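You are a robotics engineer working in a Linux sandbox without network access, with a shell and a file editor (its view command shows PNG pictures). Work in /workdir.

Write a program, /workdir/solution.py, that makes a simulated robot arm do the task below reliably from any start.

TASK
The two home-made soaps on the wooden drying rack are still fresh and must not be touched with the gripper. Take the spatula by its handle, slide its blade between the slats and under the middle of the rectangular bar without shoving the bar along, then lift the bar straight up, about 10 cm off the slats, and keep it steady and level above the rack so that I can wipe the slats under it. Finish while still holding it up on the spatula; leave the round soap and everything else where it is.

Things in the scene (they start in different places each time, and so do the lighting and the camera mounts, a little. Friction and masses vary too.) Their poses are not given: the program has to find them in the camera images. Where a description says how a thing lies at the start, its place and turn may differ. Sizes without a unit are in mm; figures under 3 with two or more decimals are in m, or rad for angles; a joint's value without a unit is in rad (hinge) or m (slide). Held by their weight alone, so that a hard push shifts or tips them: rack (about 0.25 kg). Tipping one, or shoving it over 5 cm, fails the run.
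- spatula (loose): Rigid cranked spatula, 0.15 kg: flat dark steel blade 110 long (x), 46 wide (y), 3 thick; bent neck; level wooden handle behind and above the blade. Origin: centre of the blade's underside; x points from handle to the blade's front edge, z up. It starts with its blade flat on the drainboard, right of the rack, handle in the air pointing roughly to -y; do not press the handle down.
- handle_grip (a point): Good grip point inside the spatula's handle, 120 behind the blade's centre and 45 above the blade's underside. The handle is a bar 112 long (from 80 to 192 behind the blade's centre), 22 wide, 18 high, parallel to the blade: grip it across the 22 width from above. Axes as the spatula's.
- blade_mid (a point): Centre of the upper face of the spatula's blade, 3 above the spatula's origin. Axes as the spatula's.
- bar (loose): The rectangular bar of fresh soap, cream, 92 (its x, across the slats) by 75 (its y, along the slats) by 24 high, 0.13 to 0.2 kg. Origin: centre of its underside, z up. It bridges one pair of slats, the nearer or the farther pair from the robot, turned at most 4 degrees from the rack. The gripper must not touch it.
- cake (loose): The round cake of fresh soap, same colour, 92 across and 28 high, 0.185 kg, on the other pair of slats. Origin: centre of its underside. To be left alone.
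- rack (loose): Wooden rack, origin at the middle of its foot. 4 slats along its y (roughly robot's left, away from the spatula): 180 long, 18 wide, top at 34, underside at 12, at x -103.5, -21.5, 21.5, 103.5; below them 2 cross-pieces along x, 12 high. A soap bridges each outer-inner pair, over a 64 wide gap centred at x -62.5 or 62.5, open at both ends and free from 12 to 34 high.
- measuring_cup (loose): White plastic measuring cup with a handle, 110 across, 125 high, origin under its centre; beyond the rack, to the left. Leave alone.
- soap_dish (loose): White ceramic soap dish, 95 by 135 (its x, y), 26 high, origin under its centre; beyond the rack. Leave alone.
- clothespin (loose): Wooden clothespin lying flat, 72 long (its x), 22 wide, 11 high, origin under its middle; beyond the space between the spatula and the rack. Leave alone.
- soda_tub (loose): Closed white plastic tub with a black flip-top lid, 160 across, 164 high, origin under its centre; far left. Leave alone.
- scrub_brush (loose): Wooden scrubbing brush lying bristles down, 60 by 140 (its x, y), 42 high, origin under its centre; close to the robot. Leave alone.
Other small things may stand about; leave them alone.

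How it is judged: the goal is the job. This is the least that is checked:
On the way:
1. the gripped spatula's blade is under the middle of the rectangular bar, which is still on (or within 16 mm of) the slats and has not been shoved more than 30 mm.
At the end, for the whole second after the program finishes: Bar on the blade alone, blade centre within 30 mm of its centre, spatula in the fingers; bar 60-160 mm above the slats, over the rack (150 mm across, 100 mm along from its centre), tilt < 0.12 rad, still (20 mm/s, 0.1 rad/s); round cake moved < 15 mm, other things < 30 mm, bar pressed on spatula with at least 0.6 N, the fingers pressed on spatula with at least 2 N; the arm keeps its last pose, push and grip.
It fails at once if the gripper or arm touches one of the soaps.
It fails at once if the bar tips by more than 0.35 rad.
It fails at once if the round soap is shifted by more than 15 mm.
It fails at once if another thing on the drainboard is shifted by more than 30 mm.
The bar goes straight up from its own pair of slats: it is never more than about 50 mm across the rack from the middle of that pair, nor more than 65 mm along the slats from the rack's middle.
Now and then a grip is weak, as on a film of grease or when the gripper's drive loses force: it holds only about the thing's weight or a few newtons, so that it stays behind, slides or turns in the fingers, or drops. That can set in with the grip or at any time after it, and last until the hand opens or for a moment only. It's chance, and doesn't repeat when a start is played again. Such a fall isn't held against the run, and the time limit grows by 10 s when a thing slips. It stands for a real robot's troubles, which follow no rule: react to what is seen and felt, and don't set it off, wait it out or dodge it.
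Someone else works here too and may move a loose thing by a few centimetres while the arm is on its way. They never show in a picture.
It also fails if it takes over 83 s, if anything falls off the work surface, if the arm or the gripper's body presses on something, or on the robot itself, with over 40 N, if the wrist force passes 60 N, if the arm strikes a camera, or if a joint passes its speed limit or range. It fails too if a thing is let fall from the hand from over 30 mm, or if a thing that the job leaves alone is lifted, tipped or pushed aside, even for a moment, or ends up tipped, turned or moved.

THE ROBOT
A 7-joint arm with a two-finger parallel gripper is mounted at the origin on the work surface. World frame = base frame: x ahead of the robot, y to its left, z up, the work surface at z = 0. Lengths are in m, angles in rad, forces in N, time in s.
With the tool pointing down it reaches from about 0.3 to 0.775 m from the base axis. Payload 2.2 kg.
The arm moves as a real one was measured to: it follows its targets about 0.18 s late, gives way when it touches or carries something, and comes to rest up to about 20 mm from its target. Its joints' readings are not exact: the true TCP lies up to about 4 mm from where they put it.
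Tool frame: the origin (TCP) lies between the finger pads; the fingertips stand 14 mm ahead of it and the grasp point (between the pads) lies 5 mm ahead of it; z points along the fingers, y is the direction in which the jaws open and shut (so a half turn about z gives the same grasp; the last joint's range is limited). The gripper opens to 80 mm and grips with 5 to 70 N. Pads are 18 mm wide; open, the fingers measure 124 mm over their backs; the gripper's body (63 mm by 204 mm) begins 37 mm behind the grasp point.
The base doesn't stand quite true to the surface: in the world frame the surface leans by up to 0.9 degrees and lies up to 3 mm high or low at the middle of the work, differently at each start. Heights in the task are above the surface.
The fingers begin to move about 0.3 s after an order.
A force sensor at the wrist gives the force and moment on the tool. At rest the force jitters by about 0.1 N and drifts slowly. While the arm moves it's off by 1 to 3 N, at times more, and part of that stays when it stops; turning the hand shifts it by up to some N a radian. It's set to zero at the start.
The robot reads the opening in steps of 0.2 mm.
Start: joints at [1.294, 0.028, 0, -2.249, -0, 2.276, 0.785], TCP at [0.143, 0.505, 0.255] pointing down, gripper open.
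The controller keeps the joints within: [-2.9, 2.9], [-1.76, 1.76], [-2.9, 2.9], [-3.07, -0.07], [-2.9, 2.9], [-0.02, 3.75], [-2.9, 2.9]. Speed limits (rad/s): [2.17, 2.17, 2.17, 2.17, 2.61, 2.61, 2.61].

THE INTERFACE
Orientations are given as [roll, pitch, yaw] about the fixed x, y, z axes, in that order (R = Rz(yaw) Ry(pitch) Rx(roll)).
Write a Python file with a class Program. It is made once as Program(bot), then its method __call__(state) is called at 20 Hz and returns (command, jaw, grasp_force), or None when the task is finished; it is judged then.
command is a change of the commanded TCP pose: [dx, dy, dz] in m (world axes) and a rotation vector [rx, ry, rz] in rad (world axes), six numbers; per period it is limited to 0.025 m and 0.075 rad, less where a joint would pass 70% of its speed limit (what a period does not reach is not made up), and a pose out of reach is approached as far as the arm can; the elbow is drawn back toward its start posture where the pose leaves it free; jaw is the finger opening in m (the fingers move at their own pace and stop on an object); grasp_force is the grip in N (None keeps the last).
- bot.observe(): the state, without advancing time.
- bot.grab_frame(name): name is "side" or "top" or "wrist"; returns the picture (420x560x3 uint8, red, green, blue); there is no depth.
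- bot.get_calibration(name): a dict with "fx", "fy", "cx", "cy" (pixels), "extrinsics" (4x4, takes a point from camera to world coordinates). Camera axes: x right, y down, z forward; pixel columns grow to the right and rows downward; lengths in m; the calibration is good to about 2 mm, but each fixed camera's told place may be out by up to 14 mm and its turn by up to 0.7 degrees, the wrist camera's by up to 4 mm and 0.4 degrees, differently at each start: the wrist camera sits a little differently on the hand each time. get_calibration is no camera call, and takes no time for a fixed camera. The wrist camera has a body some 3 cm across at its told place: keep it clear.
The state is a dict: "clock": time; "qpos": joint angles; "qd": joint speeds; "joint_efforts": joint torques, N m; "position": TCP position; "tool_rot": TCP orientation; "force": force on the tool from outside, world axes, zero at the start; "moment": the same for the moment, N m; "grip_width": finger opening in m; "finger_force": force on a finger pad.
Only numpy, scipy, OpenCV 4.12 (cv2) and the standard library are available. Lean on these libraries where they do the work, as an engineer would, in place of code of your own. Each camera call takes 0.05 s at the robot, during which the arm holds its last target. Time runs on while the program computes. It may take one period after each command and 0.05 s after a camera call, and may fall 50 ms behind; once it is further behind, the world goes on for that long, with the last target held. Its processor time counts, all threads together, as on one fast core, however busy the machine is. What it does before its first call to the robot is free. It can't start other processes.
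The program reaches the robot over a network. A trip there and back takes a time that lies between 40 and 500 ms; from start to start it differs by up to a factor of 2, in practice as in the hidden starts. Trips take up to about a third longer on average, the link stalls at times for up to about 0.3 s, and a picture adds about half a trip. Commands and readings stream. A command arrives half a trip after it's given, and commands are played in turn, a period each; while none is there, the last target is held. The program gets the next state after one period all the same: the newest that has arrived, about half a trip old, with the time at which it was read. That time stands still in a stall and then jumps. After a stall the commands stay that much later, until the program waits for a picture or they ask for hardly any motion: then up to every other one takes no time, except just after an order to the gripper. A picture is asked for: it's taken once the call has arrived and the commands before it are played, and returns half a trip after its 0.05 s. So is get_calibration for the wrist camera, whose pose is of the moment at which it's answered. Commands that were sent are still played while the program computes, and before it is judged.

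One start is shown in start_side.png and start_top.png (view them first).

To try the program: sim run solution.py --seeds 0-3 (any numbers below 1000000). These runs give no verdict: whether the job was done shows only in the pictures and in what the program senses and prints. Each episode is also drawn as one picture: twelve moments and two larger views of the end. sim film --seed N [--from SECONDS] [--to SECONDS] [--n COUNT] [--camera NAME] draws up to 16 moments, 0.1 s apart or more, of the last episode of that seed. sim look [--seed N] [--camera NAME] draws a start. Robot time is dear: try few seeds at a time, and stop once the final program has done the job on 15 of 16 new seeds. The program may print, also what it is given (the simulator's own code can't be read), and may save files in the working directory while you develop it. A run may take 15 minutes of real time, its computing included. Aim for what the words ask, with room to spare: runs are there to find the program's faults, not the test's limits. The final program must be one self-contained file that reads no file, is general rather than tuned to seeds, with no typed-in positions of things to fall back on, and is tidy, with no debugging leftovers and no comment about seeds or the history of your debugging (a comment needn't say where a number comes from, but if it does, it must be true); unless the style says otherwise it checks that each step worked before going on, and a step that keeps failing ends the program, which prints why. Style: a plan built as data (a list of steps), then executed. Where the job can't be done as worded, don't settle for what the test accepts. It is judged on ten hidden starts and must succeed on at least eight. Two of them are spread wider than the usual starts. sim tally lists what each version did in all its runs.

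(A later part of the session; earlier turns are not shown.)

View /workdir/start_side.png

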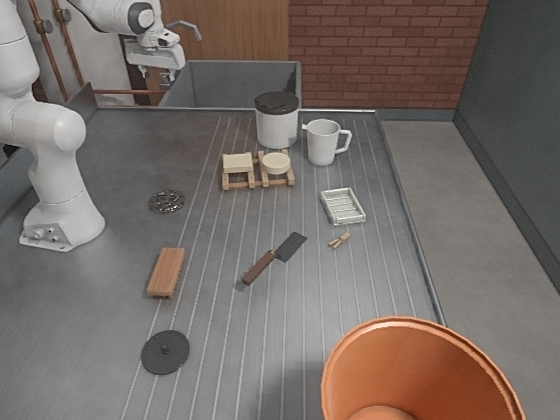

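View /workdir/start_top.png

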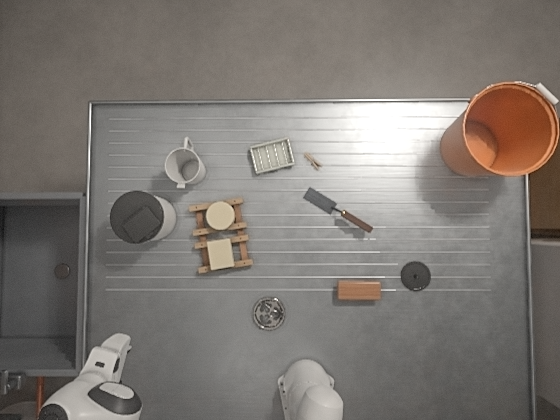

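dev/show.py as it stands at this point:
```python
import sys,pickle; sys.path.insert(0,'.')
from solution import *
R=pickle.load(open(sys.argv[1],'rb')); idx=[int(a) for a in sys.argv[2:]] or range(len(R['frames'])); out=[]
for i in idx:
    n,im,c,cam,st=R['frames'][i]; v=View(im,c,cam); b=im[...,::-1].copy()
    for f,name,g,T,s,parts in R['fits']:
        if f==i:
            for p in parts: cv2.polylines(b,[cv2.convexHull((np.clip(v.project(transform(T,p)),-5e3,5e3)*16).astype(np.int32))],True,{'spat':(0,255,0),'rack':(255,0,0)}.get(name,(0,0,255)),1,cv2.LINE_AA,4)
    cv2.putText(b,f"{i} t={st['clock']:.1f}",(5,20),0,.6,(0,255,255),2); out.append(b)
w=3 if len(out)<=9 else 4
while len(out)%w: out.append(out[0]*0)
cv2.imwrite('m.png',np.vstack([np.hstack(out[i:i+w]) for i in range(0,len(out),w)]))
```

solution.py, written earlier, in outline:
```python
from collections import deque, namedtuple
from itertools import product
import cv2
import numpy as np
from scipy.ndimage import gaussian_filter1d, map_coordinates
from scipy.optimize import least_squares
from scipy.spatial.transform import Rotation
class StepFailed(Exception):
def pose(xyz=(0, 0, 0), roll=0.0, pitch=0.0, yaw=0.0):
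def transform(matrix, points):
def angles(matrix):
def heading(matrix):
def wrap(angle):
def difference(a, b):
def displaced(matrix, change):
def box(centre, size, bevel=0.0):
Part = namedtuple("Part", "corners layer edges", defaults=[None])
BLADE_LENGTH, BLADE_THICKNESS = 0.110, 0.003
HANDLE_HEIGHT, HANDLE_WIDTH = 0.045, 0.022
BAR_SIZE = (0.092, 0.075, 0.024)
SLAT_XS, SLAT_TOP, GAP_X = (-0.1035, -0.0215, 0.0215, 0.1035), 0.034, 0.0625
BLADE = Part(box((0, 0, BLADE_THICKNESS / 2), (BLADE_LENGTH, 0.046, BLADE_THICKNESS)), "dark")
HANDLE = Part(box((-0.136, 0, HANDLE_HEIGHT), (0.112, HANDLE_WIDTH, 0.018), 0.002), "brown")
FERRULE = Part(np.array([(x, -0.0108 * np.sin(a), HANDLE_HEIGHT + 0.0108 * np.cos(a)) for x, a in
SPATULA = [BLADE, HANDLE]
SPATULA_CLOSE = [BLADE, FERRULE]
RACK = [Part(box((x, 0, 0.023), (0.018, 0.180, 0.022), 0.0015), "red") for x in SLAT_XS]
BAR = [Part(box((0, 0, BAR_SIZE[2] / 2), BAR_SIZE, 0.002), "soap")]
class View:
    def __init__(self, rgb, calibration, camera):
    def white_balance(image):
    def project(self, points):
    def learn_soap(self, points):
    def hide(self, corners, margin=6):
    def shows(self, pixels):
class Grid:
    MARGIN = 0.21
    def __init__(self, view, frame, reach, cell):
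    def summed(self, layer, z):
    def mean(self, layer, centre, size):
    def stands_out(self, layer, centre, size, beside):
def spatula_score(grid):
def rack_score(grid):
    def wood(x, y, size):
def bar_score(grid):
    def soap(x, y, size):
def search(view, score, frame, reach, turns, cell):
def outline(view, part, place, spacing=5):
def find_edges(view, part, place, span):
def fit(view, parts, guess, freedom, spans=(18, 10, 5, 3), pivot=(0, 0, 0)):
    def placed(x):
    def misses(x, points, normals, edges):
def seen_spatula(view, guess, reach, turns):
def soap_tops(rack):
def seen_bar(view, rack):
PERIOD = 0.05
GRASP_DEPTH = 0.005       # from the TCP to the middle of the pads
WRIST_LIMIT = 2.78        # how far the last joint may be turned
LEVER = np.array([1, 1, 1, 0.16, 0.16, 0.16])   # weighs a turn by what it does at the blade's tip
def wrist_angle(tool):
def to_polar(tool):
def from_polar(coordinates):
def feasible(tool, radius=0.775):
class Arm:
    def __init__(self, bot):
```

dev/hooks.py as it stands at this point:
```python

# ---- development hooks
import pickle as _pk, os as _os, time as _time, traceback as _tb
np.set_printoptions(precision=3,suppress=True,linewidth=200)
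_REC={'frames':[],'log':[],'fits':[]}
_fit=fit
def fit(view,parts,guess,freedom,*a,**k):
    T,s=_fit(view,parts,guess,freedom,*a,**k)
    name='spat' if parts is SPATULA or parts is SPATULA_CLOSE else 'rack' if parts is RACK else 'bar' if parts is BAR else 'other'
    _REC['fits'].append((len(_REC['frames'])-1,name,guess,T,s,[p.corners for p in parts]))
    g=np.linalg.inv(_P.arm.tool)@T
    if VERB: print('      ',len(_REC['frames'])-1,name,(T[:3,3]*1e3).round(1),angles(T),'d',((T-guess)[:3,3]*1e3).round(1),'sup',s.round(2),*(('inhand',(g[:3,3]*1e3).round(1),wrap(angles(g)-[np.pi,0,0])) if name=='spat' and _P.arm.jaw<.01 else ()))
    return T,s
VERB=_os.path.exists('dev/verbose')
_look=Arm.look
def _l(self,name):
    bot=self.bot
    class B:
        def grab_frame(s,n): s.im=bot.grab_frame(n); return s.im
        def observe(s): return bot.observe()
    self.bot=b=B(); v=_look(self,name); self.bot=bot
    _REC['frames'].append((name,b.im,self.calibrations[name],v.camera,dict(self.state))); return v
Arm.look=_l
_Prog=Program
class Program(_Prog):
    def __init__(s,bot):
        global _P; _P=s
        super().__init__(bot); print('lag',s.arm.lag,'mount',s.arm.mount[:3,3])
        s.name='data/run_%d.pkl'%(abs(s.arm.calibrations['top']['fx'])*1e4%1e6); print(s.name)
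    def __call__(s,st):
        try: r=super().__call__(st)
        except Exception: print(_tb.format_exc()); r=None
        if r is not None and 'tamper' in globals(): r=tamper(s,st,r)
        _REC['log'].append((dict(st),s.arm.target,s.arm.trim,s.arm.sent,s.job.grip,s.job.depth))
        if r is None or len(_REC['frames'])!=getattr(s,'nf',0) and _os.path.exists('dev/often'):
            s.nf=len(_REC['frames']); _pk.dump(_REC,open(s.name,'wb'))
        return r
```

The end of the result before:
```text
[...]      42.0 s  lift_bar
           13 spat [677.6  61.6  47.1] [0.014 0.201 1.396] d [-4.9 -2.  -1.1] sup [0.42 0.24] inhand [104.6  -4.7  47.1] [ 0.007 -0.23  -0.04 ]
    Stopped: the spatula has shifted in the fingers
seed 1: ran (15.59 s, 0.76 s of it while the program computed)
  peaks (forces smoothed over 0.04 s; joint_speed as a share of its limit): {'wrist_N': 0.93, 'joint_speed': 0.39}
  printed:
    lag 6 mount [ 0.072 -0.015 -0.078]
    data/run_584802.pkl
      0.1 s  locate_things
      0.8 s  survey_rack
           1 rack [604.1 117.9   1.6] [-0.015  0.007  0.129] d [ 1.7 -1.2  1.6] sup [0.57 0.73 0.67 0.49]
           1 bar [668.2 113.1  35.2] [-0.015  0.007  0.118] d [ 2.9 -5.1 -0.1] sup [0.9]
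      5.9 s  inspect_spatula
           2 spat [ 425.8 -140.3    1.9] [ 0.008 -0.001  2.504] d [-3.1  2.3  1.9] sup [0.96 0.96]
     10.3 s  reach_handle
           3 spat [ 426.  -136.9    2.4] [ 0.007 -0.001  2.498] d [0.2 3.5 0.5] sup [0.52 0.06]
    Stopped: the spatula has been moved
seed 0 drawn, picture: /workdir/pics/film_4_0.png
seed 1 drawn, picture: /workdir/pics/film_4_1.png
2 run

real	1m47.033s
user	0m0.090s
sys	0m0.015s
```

```bash
cd /workdir; sed -i "s/abs(s.arm.calibrations\['top'\]\['fx'\])\*1e4%1e6/abs(s.arm.calibrations['top']['extrinsics'][0][3])*1e8%1e5/" dev/hooks.py; python3 dev/show.py data/run_584802.pkl 5 6 7 8 9 10 11 12 13
```

View /workdir/m.png

View /workdir/pics/film_4_0.png

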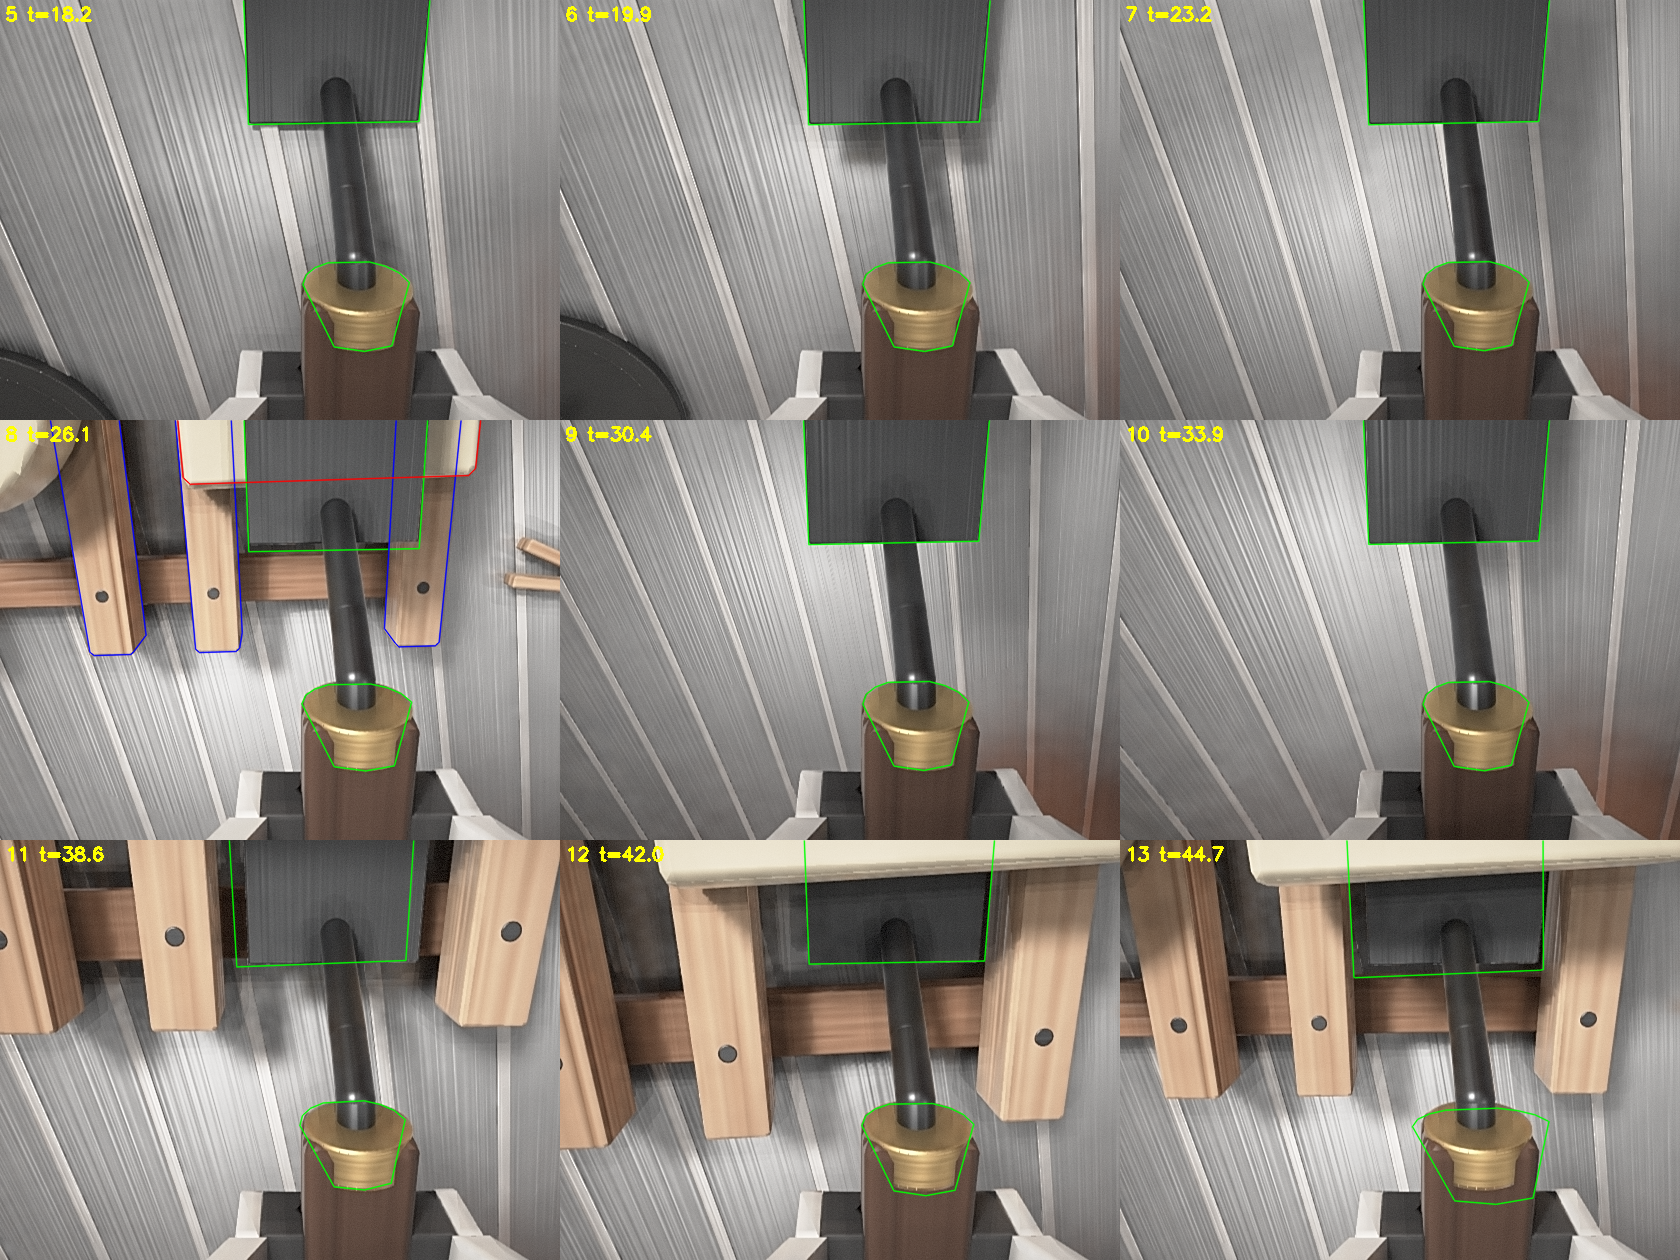

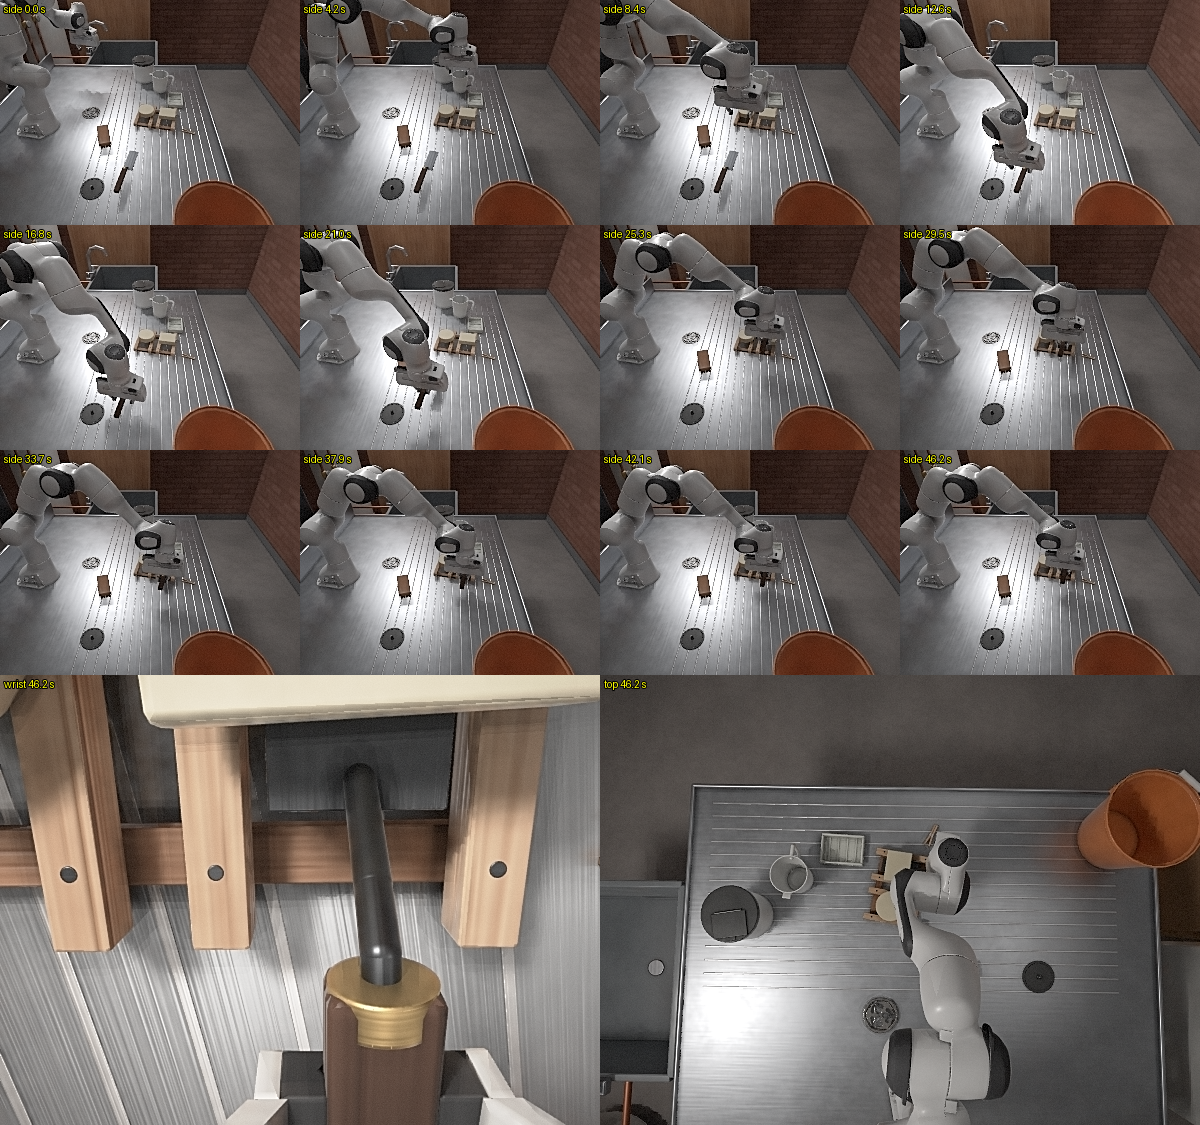

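```bash
cd /workdir; cp data/run_584802.pkl data/s0a.pkl; cat > dev/t5.py <<'E'
import sys,pickle; sys.path.insert(0,'.')
from solution import *
np.set_printoptions(precision=4,suppress=True,linewidth=200)
R=pickle.load(open(sys.argv[1],'rb'))
rack=[f for f in R['fits'] if f[1]=='rack'][-1][3]
grip=R['log'][400][4]
for i in (1,8,11,12,13):
    n,im,c,cam,st=R['frames'][i]; v=View(im,c,cam); tool=pose(st['position'],*st['tool_rot'])
    if i>1:
        for p in SPATULA: v.hide(transform(tool@grip,p.corners))
    F,s=fit(v,RACK,rack,np.array([.01,.01,.01,.1,.1,.05])); print(i,F[:3,3]*1e3,angles(F),s,'cam',cam[:3,3],np.abs(st['qd']).max())
for f,name,g,T,s,_ in R['fits']:
    if name=='spat' and f<5:
        n,im,c,cam,st=R['frames'][f]; v=View(im,c,cam)
        F,s=fit(v,SPATULA if f==2 else SPATULA_CLOSE,T,np.array([.01,.01,.01,.1,.1,.05])); print(f,F[:3,3]*1e3,angles(F),s,'cam',cam[:3,3],np.abs(st['qd']).max())
np.set_printoptions(precision=1)
bar=[f for f in R['fits'] if f[1]=='bar'][-1][3]
x,y,_=(np.linalg.inv(rack)@bar)[:3,3]; lane=levelled(rack@pose((np.sign(x)*GAP_X,y-.0375,0),yaw=np.pi/2))
for st,tg,tr,se,g,d in R['log'][::4]:
    if st['clock']<30: continue
    tool=pose(st['position'],*st['tool_rot']); B=np.linalg.inv(lane)@tool@grip; Bt=np.linalg.inv(lane)@tg@grip
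    def h(B):
        tip=transform(B,[(.055,0,0)])[0]; return np.r_[tip*1e3,(tip[2]-min(max(tip[0],0),1)*B[2,0])*1e3,angles(B)*1e3]
    print(round(st['clock'],2),h(Bt),h(B),tr*1e3,st['force'],st['moment']*100)
E
python3 dev/t5.py data/s0a.pkl; sim film --seed 1 --from 8 --to 15 --n 8 --camera wrist
```

```text
1 [616.0998  59.6331   4.9678] [-0.0149 -0.0012 -0.2077] [0.6354 0.7579 0.6842 0.4583] cam [0.6413 0.185  0.3548] 0.02218002541052711
8 [620.0118  64.9831   1.891 ] [-0.0104 -0.0062 -0.2022] [0.     0.9091 0.5981 0.8205] cam [0.6593 0.0381 0.2087] 0.0042014789779979906
11 [621.1593  66.6398   1.0442] [-0.0145 -0.0085 -0.2009] [0.     1.     0.7941 0.7344] cam [0.6566 0.0111 0.1491] 0.004177953131400496
12 [620.3455  67.1972   2.1529] [-0.009  -0.0062 -0.2022] [0.     1.     0.7157 0.825 ] cam [0.6581 0.0334 0.1464] 0.010819830743293384
13 [620.2437  66.0518   2.8074] [-0.0151  0.0032 -0.2022] [0.     1.     0.72   0.8442] cam [0.6613 0.0284 0.1718] 0.013608615543947709
2 [ 491.8761 -232.0685   -0.3266] [0.0116 0.0013 1.3363] [0.9875 0.9815] cam [ 0.5038 -0.1555  0.335 ] 0.03824848992044153
3 [ 497.6088 -226.8778   -2.2965] [0.012  0.014  1.3415] [0.8955 1.    ] cam [ 0.4724 -0.2618  0.1738] 0.012592185940168074
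4 [ 498.6277 -225.5594   -1.2878] [0.0136 0.0005 1.3405] [0.9205 0.9688] cam [ 0.4774 -0.2562  0.1249] 0.006033483924552579
30.57 [ -7.1   0.   84.8  84.8   7.8 176.1  -0. ] [ -8.9   4.4  84.5  84.5  22.2 181.2  -1. ] [ -5.8  -3.4   7.9 -15.9  -1.8  12.3] [-0.2  0.  -2.3] [19.2 -4.9 -0.3]
30.75 [ -7.6   0.   76.   76.    6.9 186.9  -0.2] [ -8.9   4.3  84.5  84.5  22.1 181.2  -1. ] [ -4.6  -3.3   8.3 -14.6  -6.2  13.3] [-0.1  0.1 -2.3] [19.2 -5.8  0.2]
30.93 [ -8.3  -0.   62.3  62.3   5.4 203.7  -0.5] [ -8.8   3.9  84.7  84.7  20.1 180.8  -0.9] [ -3.4  -3.1   8.  -14.  -10.5  14.3] [-0.3  0.  -2.1] [18.5 -3.7 -0.8]
31.17 [ -9.2  -0.1  47.   47.    3.9 222.6  -0.9] [ -8.4   3.5  83.3  83.3  13.1 179.6   0.6] [ -2.5  -3.    8.1 -13.4 -12.   14.5] [-0.2  0.1 -2.2] [18.8 -5.1 -0.7]
31.31 [-10.1  -0.1  33.4  33.4   2.4 239.3  -1.2] [ -8.8   5.5  79.5  79.5  10.4 183.7   7.4] [ -1.1  -2.9   8.4 -12.9 -13.1  12.4] [-0.1  0.4 -2.5] [18.9 -3.6  0.2]
31.56 [-10.6  -0.1  24.6  24.6   1.5 250.1  -1.3] [ -9.4   8.3  64.   64.    7.9 200.4  21.6] [  0.6  -2.8   7.9 -14.1 -13.5   4.6] [-0.8 -0.1 -2.3] [23.5  0.6  0.3]
31.73 [-10.7  -0.1  22.6  22.6   1.3 252.7  -1.4] [ -9.5   8.4  50.3  50.3   7.1 215.1  22.5] [  2.1  -2.8   7.2 -16.7 -14.1  -2.5] [-0.9  0.4 -2.4] [25.2 -2.6 -0.1]
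31.82 [-10.7  -0.1  22.6  22.6   1.3 252.7  -1.4] [ -9.4   8.5  43.5  43.5   6.8 222.1  21.7] [  3.7  -3.1   6.9 -19.4 -14.7  -9.2] [-0.1  0.2 -2.5] [27.4 -1.4 -0.1]
32.14 [-10.7  -0.1  22.6  22.6   1.3 252.7  -1.4] [ -9.5   7.8  30.4  30.4   5.5 236.8  12.8] [  5.6  -3.6   6.9 -22.3 -15.4 -12.5] [-1.2  0.1  0.1] [57.8 13.7  4.6]
32.36 [-10.7  -0.1  22.6  22.6   1.3 252.7  -1.4] [ -9.3   6.9  30.6  30.6   3.7 237.9   9.7] [  7.2  -4.    5.9 -25.6 -15.3 -16.2] [-1.   0.1 -0.5] [56.  10.6  3. ]
32.57 [-10.7  -0.1  22.6  22.6   1.3 252.7  -1.4] [ -9.8   5.4  29.5  29.5   1.8 241.1   1.1] [  8.7  -4.3   3.8 -29.9 -14.5 -16.9] [-0.6 -0.2 -2.5] [30.  -1.8  0.3]
32.73 [-10.7  -0.1  22.6  22.6   1.3 252.7  -1.4] [-10.1   3.9  27.5  27.5   1.3 243.6  -2.7] [ 10.1  -4.6   3.  -32.3 -14.  -16.2] [-0.5 -0.  -2.5] [32.3 -2.  -0.9]
32.97 [-10.7  -0.1  22.6  22.6   1.3 252.7  -1.4] [-10.5   0.6  26.2  26.2  -2.2 246.3  -7.3] [ 10.6  -4.6   2.  -34.3 -12.5 -14.8] [-0.8 -0.3 -2.4] [31.8 -0.9 -1.2]
33.13 [-10.7  -0.1  22.6  22.6   1.3 252.7  -1.4] [-10.8  -0.9  24.2  24.2  -3.  249.5  -8.7] [ 10.7  -4.5   1.7 -34.7 -10.9 -12.6] [-0.4  0.2 -2.8] [33.2 -2.3 -0.4]
33.99 [-10.7  -0.1  22.1  22.1   0.1 256.3  -1.4] [-10.8  -4.   19.7  19.7  -4.1 256.1  -5.7] [  9.8  -4.4   2.4 -33.6  -9.1 -10.9] [-0.5 -0.1 -2.8] [34.4 -1.7 -0.5]
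34.18 [ -8.9  -0.1  21.6  21.6   0.1 256.3  -1.4] [-10.8  -4.1  19.7  19.7  -4.2 256.1  -5.8] [  8.8  -4.2   3.2 -32.   -7.5  -9.8] [-0.5  0.1 -2.8] [34.5 -3.1 -1. ]
34.39 [ -5.5  -0.1  20.8  20.8   0.1 256.3  -1.4] [-11.   -4.   19.7  19.7  -4.2 256.9  -5.1] [  7.9  -3.8   3.8 -32.   -6.4  -9. ] [-0.6 -0.2 -2.8] [33.2 -2.4 -0.9]
34.6 [ -0.5  -0.1  19.5  19.5   0.1 256.3  -1.4] [-10.3  -3.8  19.6  19.6  -4.3 258.2  -3. ] [  6.9  -3.5   4.5 -31.2  -5.1  -8.5] [-0.5 -0.3 -2.6] [33.5 -1.9  0.1]
34.77 [  5.7  -0.1  17.9  19.4   0.1 256.3  -1.4] [ -8.7  -3.4  19.6  19.6  -4.3 258.2  -0.5] [  6.   -3.1   5.  -30.3  -4.   -9.3] [-0.3  0.1 -2.5] [34.2 -2.6 -0.5]
34.99 [ 12.9  -0.1  16.1  19.3   0.1 256.3  -1.4] [ -6.   -3.1  19.6  19.6  -5.  258.2   0.9] [  5.1  -2.9   5.3 -29.4  -2.6 -10.4] [-0.4 -0.3 -3.2] [32.  -3.4  0.7]
35.18 [ 20.7  -0.1  14.7  19.4   0.1 226.9  -1.4] [ -1.2  -3.   19.6  19.6  -6.7 258.1   1.8] [  4.2  -2.5   5.2 -28.4  -0.7 -12.1] [-0.7 -0.2 -2.7] [33.1 -2.  -0.2]
35.39 [ 28.8  -0.1  14.   19.5   0.1 190.1  -1.4] [  5.3  -2.5  18.8  20.1  -8.1 258.2   1.9] [  3.5  -2.1   4.8 -27.3   1.6 -13.8] [-0.3 -0.4 -2.8] [33.  -3.2 -0.4]
35.59 [ 36.8  -0.1  13.9  19.6   0.2 154.5  -1.4] [ 12.   -1.6  17.   20.1  -8.3 258.6   2. ] [  3.   -1.9   4.4 -26.1   4.  -15.5] [-0.4 -0.5 -2.7] [34.5 -2.1  0.1]
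35.77 [ 44.1  -0.1  14.3  19.6   0.2 122.   -1.4] [ 15.6   0.4  14.1  18.   -3.8 257.4   5.8] [  2.8  -2.4   4.5 -23.4   4.8 -18.2] [-0.2 -0.3 -2.9] [30.1 -2.2  1.4]
35.98 [50.3 -0.1 15.  19.7  0.3 94.2 -1.4] [ 23.    1.9  11.   16.4   4.4 237.6  -4. ] [  3.3  -3.4   5.3 -20.1   2.5 -17.4] [-0.3 -0.3 -2.3] [32.3 -2.1  0.1]
36.18 [55.1 -0.1 15.7 19.7  0.3 72.6 -1.4] [ 31.7   0.1   9.3  15.8   5.  204.7 -21.4] [  4.2  -4.4   5.2 -10.8  -1.2 -10. ] [-0.5  0.1 -2.6] [24.6 -4.2 -1. ]
36.38 [58.3 -0.1 16.4 19.8  0.3 58.3 -1.4] [ 38.4  -1.1   9.3  15.9   5.8 172.  -30.2] [ 4.9 -5.7  6.2 -7.6 -3.5 -0.3] [-0.6 -0.3 -2.4] [17.6 -0.7 -0.1]
36.58 [59.7 -0.1 16.7 19.8  0.3 52.  -1.4] [ 44.6  -1.9  11.1  17.2   5.5 138.1 -30.8] [ 5.6 -6.4  6.4 -3.  -6.4  9.4] [-0.2  0.2 -1.9] [11.7 -0.3 -0.7]
36.78 [59.8 -0.1 16.7 19.8  0.3 51.7 -1.4] [ 49.3  -2.   13.3  18.6   4.9 107.7 -24.7] [ 6.  -6.5  6.2  0.5 -8.5 16.9] [-0.5  0.2 -2. ] [5.2 1.7 0.4]
37.0 [59.8 -0.1 16.7 19.8  0.3 51.7 -1.4] [ 51.7  -1.3  15.5  20.    4.1  86.9 -15. ] [  6.4  -5.6   5.5   5.2 -10.9  21.4] [-0.   0.1 -1.7] [4.5 2.7 0.3]
37.17 [59.8 -0.1 16.7 19.8  0.3 51.7 -1.4] [52.9 -0.7 16.9 21.   3.1 76.6 -7.1] [  6.8  -4.2   4.4  11.3 -13.1  23.6] [-0.4  0.  -1.7] [ 0.9  3.2 -0.4]
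37.4 [59.8 -0.1 16.7 19.8  0.3 51.7 -1.4] [53.5  0.1 17.7 21.5  1.8 70.1  1.9] [  7.   -2.6   3.1  16.8 -14.6  22.3] [-0.3 -0.3 -1.6] [-2.   4.3 -0.7]
37.54 [59.8 -0.1 16.7 19.8  0.3 51.7 -1.4] [54.4  0.5 18.  21.6  1.  66.5  5.6] [  7.1  -1.1   2.   21.3 -15.7  20. ] [-0.3 -0.4 -1.7] [-2.3  4.6  0.8]
37.8 [59.8 -0.1 16.7 19.8  0.3 51.7 -1.4] [56.7  0.9 17.8 21.2 -0.1 58.7  9. ] [  7.1  -0.3   1.3  23.2 -15.9  16.4] [-0.7 -0.  -1.4] [-2.7  6.   0.5]
37.96 [59.8 -0.1 16.7 19.8  0.3 51.7 -1.4] [58.3  0.8 17.5 20.6 -0.4 54.2  8.6] [  7.    0.1   0.9  23.9 -15.8  13.2] [-0.3  0.  -1.6] [-3.   5.1 -0. ]
38.8 [ 61.5  -4.4  18.6  20.5 -53.5  31.1  -9.8] [61.5  0.3 16.5 19.2  0.1 44.4  2.2] [  6.8  -0.5   1.6  20.6 -15.   11.5] [-0.1  0.  -1.6] [-5.2  5.2 -0.1]
39.0 [ 65.6  -4.4  19.7  20.5 -53.3  12.5  -9.8] [61.6 -0.2 16.6 19.3 -1.8 43.8  1.9] [  6.7  -0.8   1.9  18.6 -14.3  10.5] [-1.2  0.2 -1.8] [-3.5 30.4  1. ]
39.19 [ 71.5  -4.4  21.   20.4 -53.1  -7.7  -9.8] [ 63.   -9.1  18.1  20.  -49.7  30.7  -4.6] [  4.4  -0.6   1.7  20.3 -17.    8.6] [-0.8  0.5 -1.9] [-4.5 13.8 -0.4]
39.38 [ 78.1  -4.4  21.   20.4 -53.1  -7.7  -9.8] [ 64.1  -9.4  18.   19.4 -53.3  22.3  -9.7] [  3.   -0.3   2.2  20.7 -15.9   8.9] [-0.5  0.4 -1.4] [-7.  16.4 -0.3]
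39.61 [ 84.   -4.4  21.   20.3 -53.1  -7.7  -9.8] [ 69.7  -9.   20.7  20.5 -53.8  -2.  -12.3] [  1.5  -0.6   2.2  19.4 -16.1   9.8] [-0.1  0.7 -1. ] [-7.9 15.6  0.3]
39.8 [ 88.1  -4.4  21.   20.3 -53.1  -7.7  -9.8] [ 74.5  -7.2  20.7  19.8 -54.1 -12.7 -11.6] [  0.8  -0.1   2.5  19.1 -15.4  10.6] [-0.8 -0.1 -1.6] [-12.3  18.1   0.5]
39.95 [ 89.6  -4.4  21.   20.3 -53.1  -7.7  -9.8] [ 79.   -5.6  21.1  19.8 -53.3 -16.8  -6.7] [  0.4   0.1   3.   15.5 -14.7   9.1] [-0.3  0.4 -1.5] [-11.6  17.5  -0. ]
40.19 [ 89.6  -4.4  21.   20.3 -53.1  -7.7  -9.8] [ 84.3  -3.6  21.3  19.6 -53.2 -19.6  -0.1] [  0.1   0.    3.4  11.9 -13.8   6.1] [-0.2  0.1 -1.3] [-13.7  18.2  -1.1]
40.37 [ 89.6  -4.4  21.   20.3 -53.1  -7.7  -9.8] [ 87.8  -2.2  21.3  19.6 -53.1 -19.6   5.3] [  0.1   0.2   4.    8.2 -13.1   1.1] [-0.5  0.4 -1.3] [-12.7  18.1  -0.6]
40.59 [ 89.6  -4.4  21.   20.3 -53.1  -7.7  -9.8] [ 89.9  -1.4  21.3  19.5 -53.1 -19.6   8.4] [  0.1   0.2   4.5   4.6 -12.3  -4.9] [-0.4  0.5 -1.3] [-11.6  18.3   1. ]
40.81 [ 89.6  -4.4  21.   20.3 -53.1  -7.7  -9.8] [ 90.2  -1.3  21.3  19.5 -53.1 -19.6   8.8] [  0.1   0.3   5.    0.9 -11.5 -10.7] [-0.4  0.5 -1.2] [-13.4  18.7   0. ]
40.97 [ 89.6  -4.4  21.   20.3 -53.1  -7.7  -9.8] [ 90.6  -1.1  21.2  19.5 -53.2 -19.4   9.6] [  0.1   0.1   5.5  -2.8 -10.7 -16.8] [-0.6  0.5 -1.2] [-11.   18.2   0.3]
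41.2 [ 89.6  -4.4  21.   20.3 -53.1  -7.7  -9.8] [ 90.6  -1.8  20.8  19.3 -53.4 -16.8   5.5] [  0.1  -0.1   6.1  -5.6 -10.1 -21.9] [-0.5  0.5 -1.3] [-13.1  18.7   0.1]
41.4 [ 89.6  -4.4  21.   20.3 -53.1  -7.7  -9.8] [ 90.7  -2.8  20.3  19.  -53.7 -14.3  -0.7] [  0.1  -0.3   6.6  -7.5  -9.4 -24.5] [-0.3  0.3 -1.3] [-10.8  17.3   0.4]
42.08 [ 89.6  -4.3  21.5  20.8 -51.3  -8.3  -9.6] [ 90.   -5.2  19.5  18.7 -54.5  -9.  -14.8] [  0.1  -0.6   7.4  -8.6  -8.7 -24.1] [-0.2  0.4 -1.5] [-11.4  17.6   0.1]
42.28 [ 89.5  -3.4  25.5  24.4 -38.2 -12.3  -8.1] [ 89.9  -5.2  19.5  18.7 -54.5  -9.  -15.1] [  0.1  -0.7   8.   -8.8  -8.1 -22.2] [-0.2  0.3 -1.5] [-11.9  17.2   0.9]
42.48 [ 89.3  -2.1  31.9  30.2 -17.  -18.9  -5.6] [ 89.9  -5.2  19.5  18.7 -54.5  -8.9 -15.2] [  0.2  -0.8   8.5  -9.1  -7.6 -20.6] [-0.1  0.2 -1.6] [-11.5  16.7  -0.1]
42.68 [ 89.1  -0.7  38.3  36.1   4.3 -25.5  -3.2] [ 90.   -5.7  20.5  19.7 -56.   -9.2 -15.2] [  0.1  -0.9   8.8  -9.4  -6.8 -18.9] [ 0.2  0.3 -1.7] [-12.1  15.5  -0.2]
42.88 [ 88.9   0.2  42.3  39.7  17.4 -29.5  -1.7] [ 89.6  -3.7  24.   23.3 -45.3  -7.3 -15.4] [  0.3  -1.    8.3  -8.9  -6.8 -17. ] [-0.2  0.6 -1.8] [-11.5  17.3   0.3]
43.08 [ 88.9   0.3  42.9  40.2  19.2 -30.1  -1.5] [ 89.1  -1.8  30.2  29.7 -25.8  -5.4 -17.9] [  1.3  -1.4   8.5  -3.2  -4.1 -13. ] [ 0.   0.2 -2. ] [-24.   15.7  -0.6]
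43.28 [ 88.9   0.3  42.9  40.2  19.2 -30.1  -1.5] [ 87.4  -0.8  33.5  33.2  -5.5  -3.6 -22.7] [ 2.4 -1.4  8.   2.6 -5.5 -7.1] [-0.3  0.2 -2.7] [-28.5  12.7  -0.3]
43.46 [ 88.9   0.3  42.9  40.2  19.2 -30.1  -1.5] [ 86.4  -1.1  34.9  34.5   2.6  -4.2 -26.4] [ 3.6 -1.1  7.9  9.  -7.4  0.3] [-0.4  0.4 -3.1] [-30.2  11.3   0.4]
43.66 [ 88.9   0.3  42.9  40.2  19.2 -30.1  -1.5] [ 86.5  -1.1  36.7  36.    6.   -8.7 -23.9] [ 4.6 -0.8  8.8 16.9 -4.3  7.8] [-0.5  0.4 -2.7] [-29.8   9.5  -0.5]
43.84 [ 88.9   0.3  42.9  40.2  19.2 -30.1  -1.5] [ 87.   -0.6  37.9  36.7   5.9 -13.8 -18.7] [ 5.4 -0.6  9.5 22.5 -1.3 13. ] [-0.6  0.3 -2.9] [-32.6  10.4  -0.9]
44.08 [ 88.9   0.3  42.9  40.2  19.2 -30.1  -1.5] [ 88.    0.4  40.1  38.2   7.9 -21.3 -10. ] [ 6.1 -0.6 10.  26.3  1.7 16.2] [-0.4  0.  -2.9] [-35.5   9.3   1.4]
picture: /workdir/pics/part_0_1.png
```

View /workdir/pics/part_0_1.png

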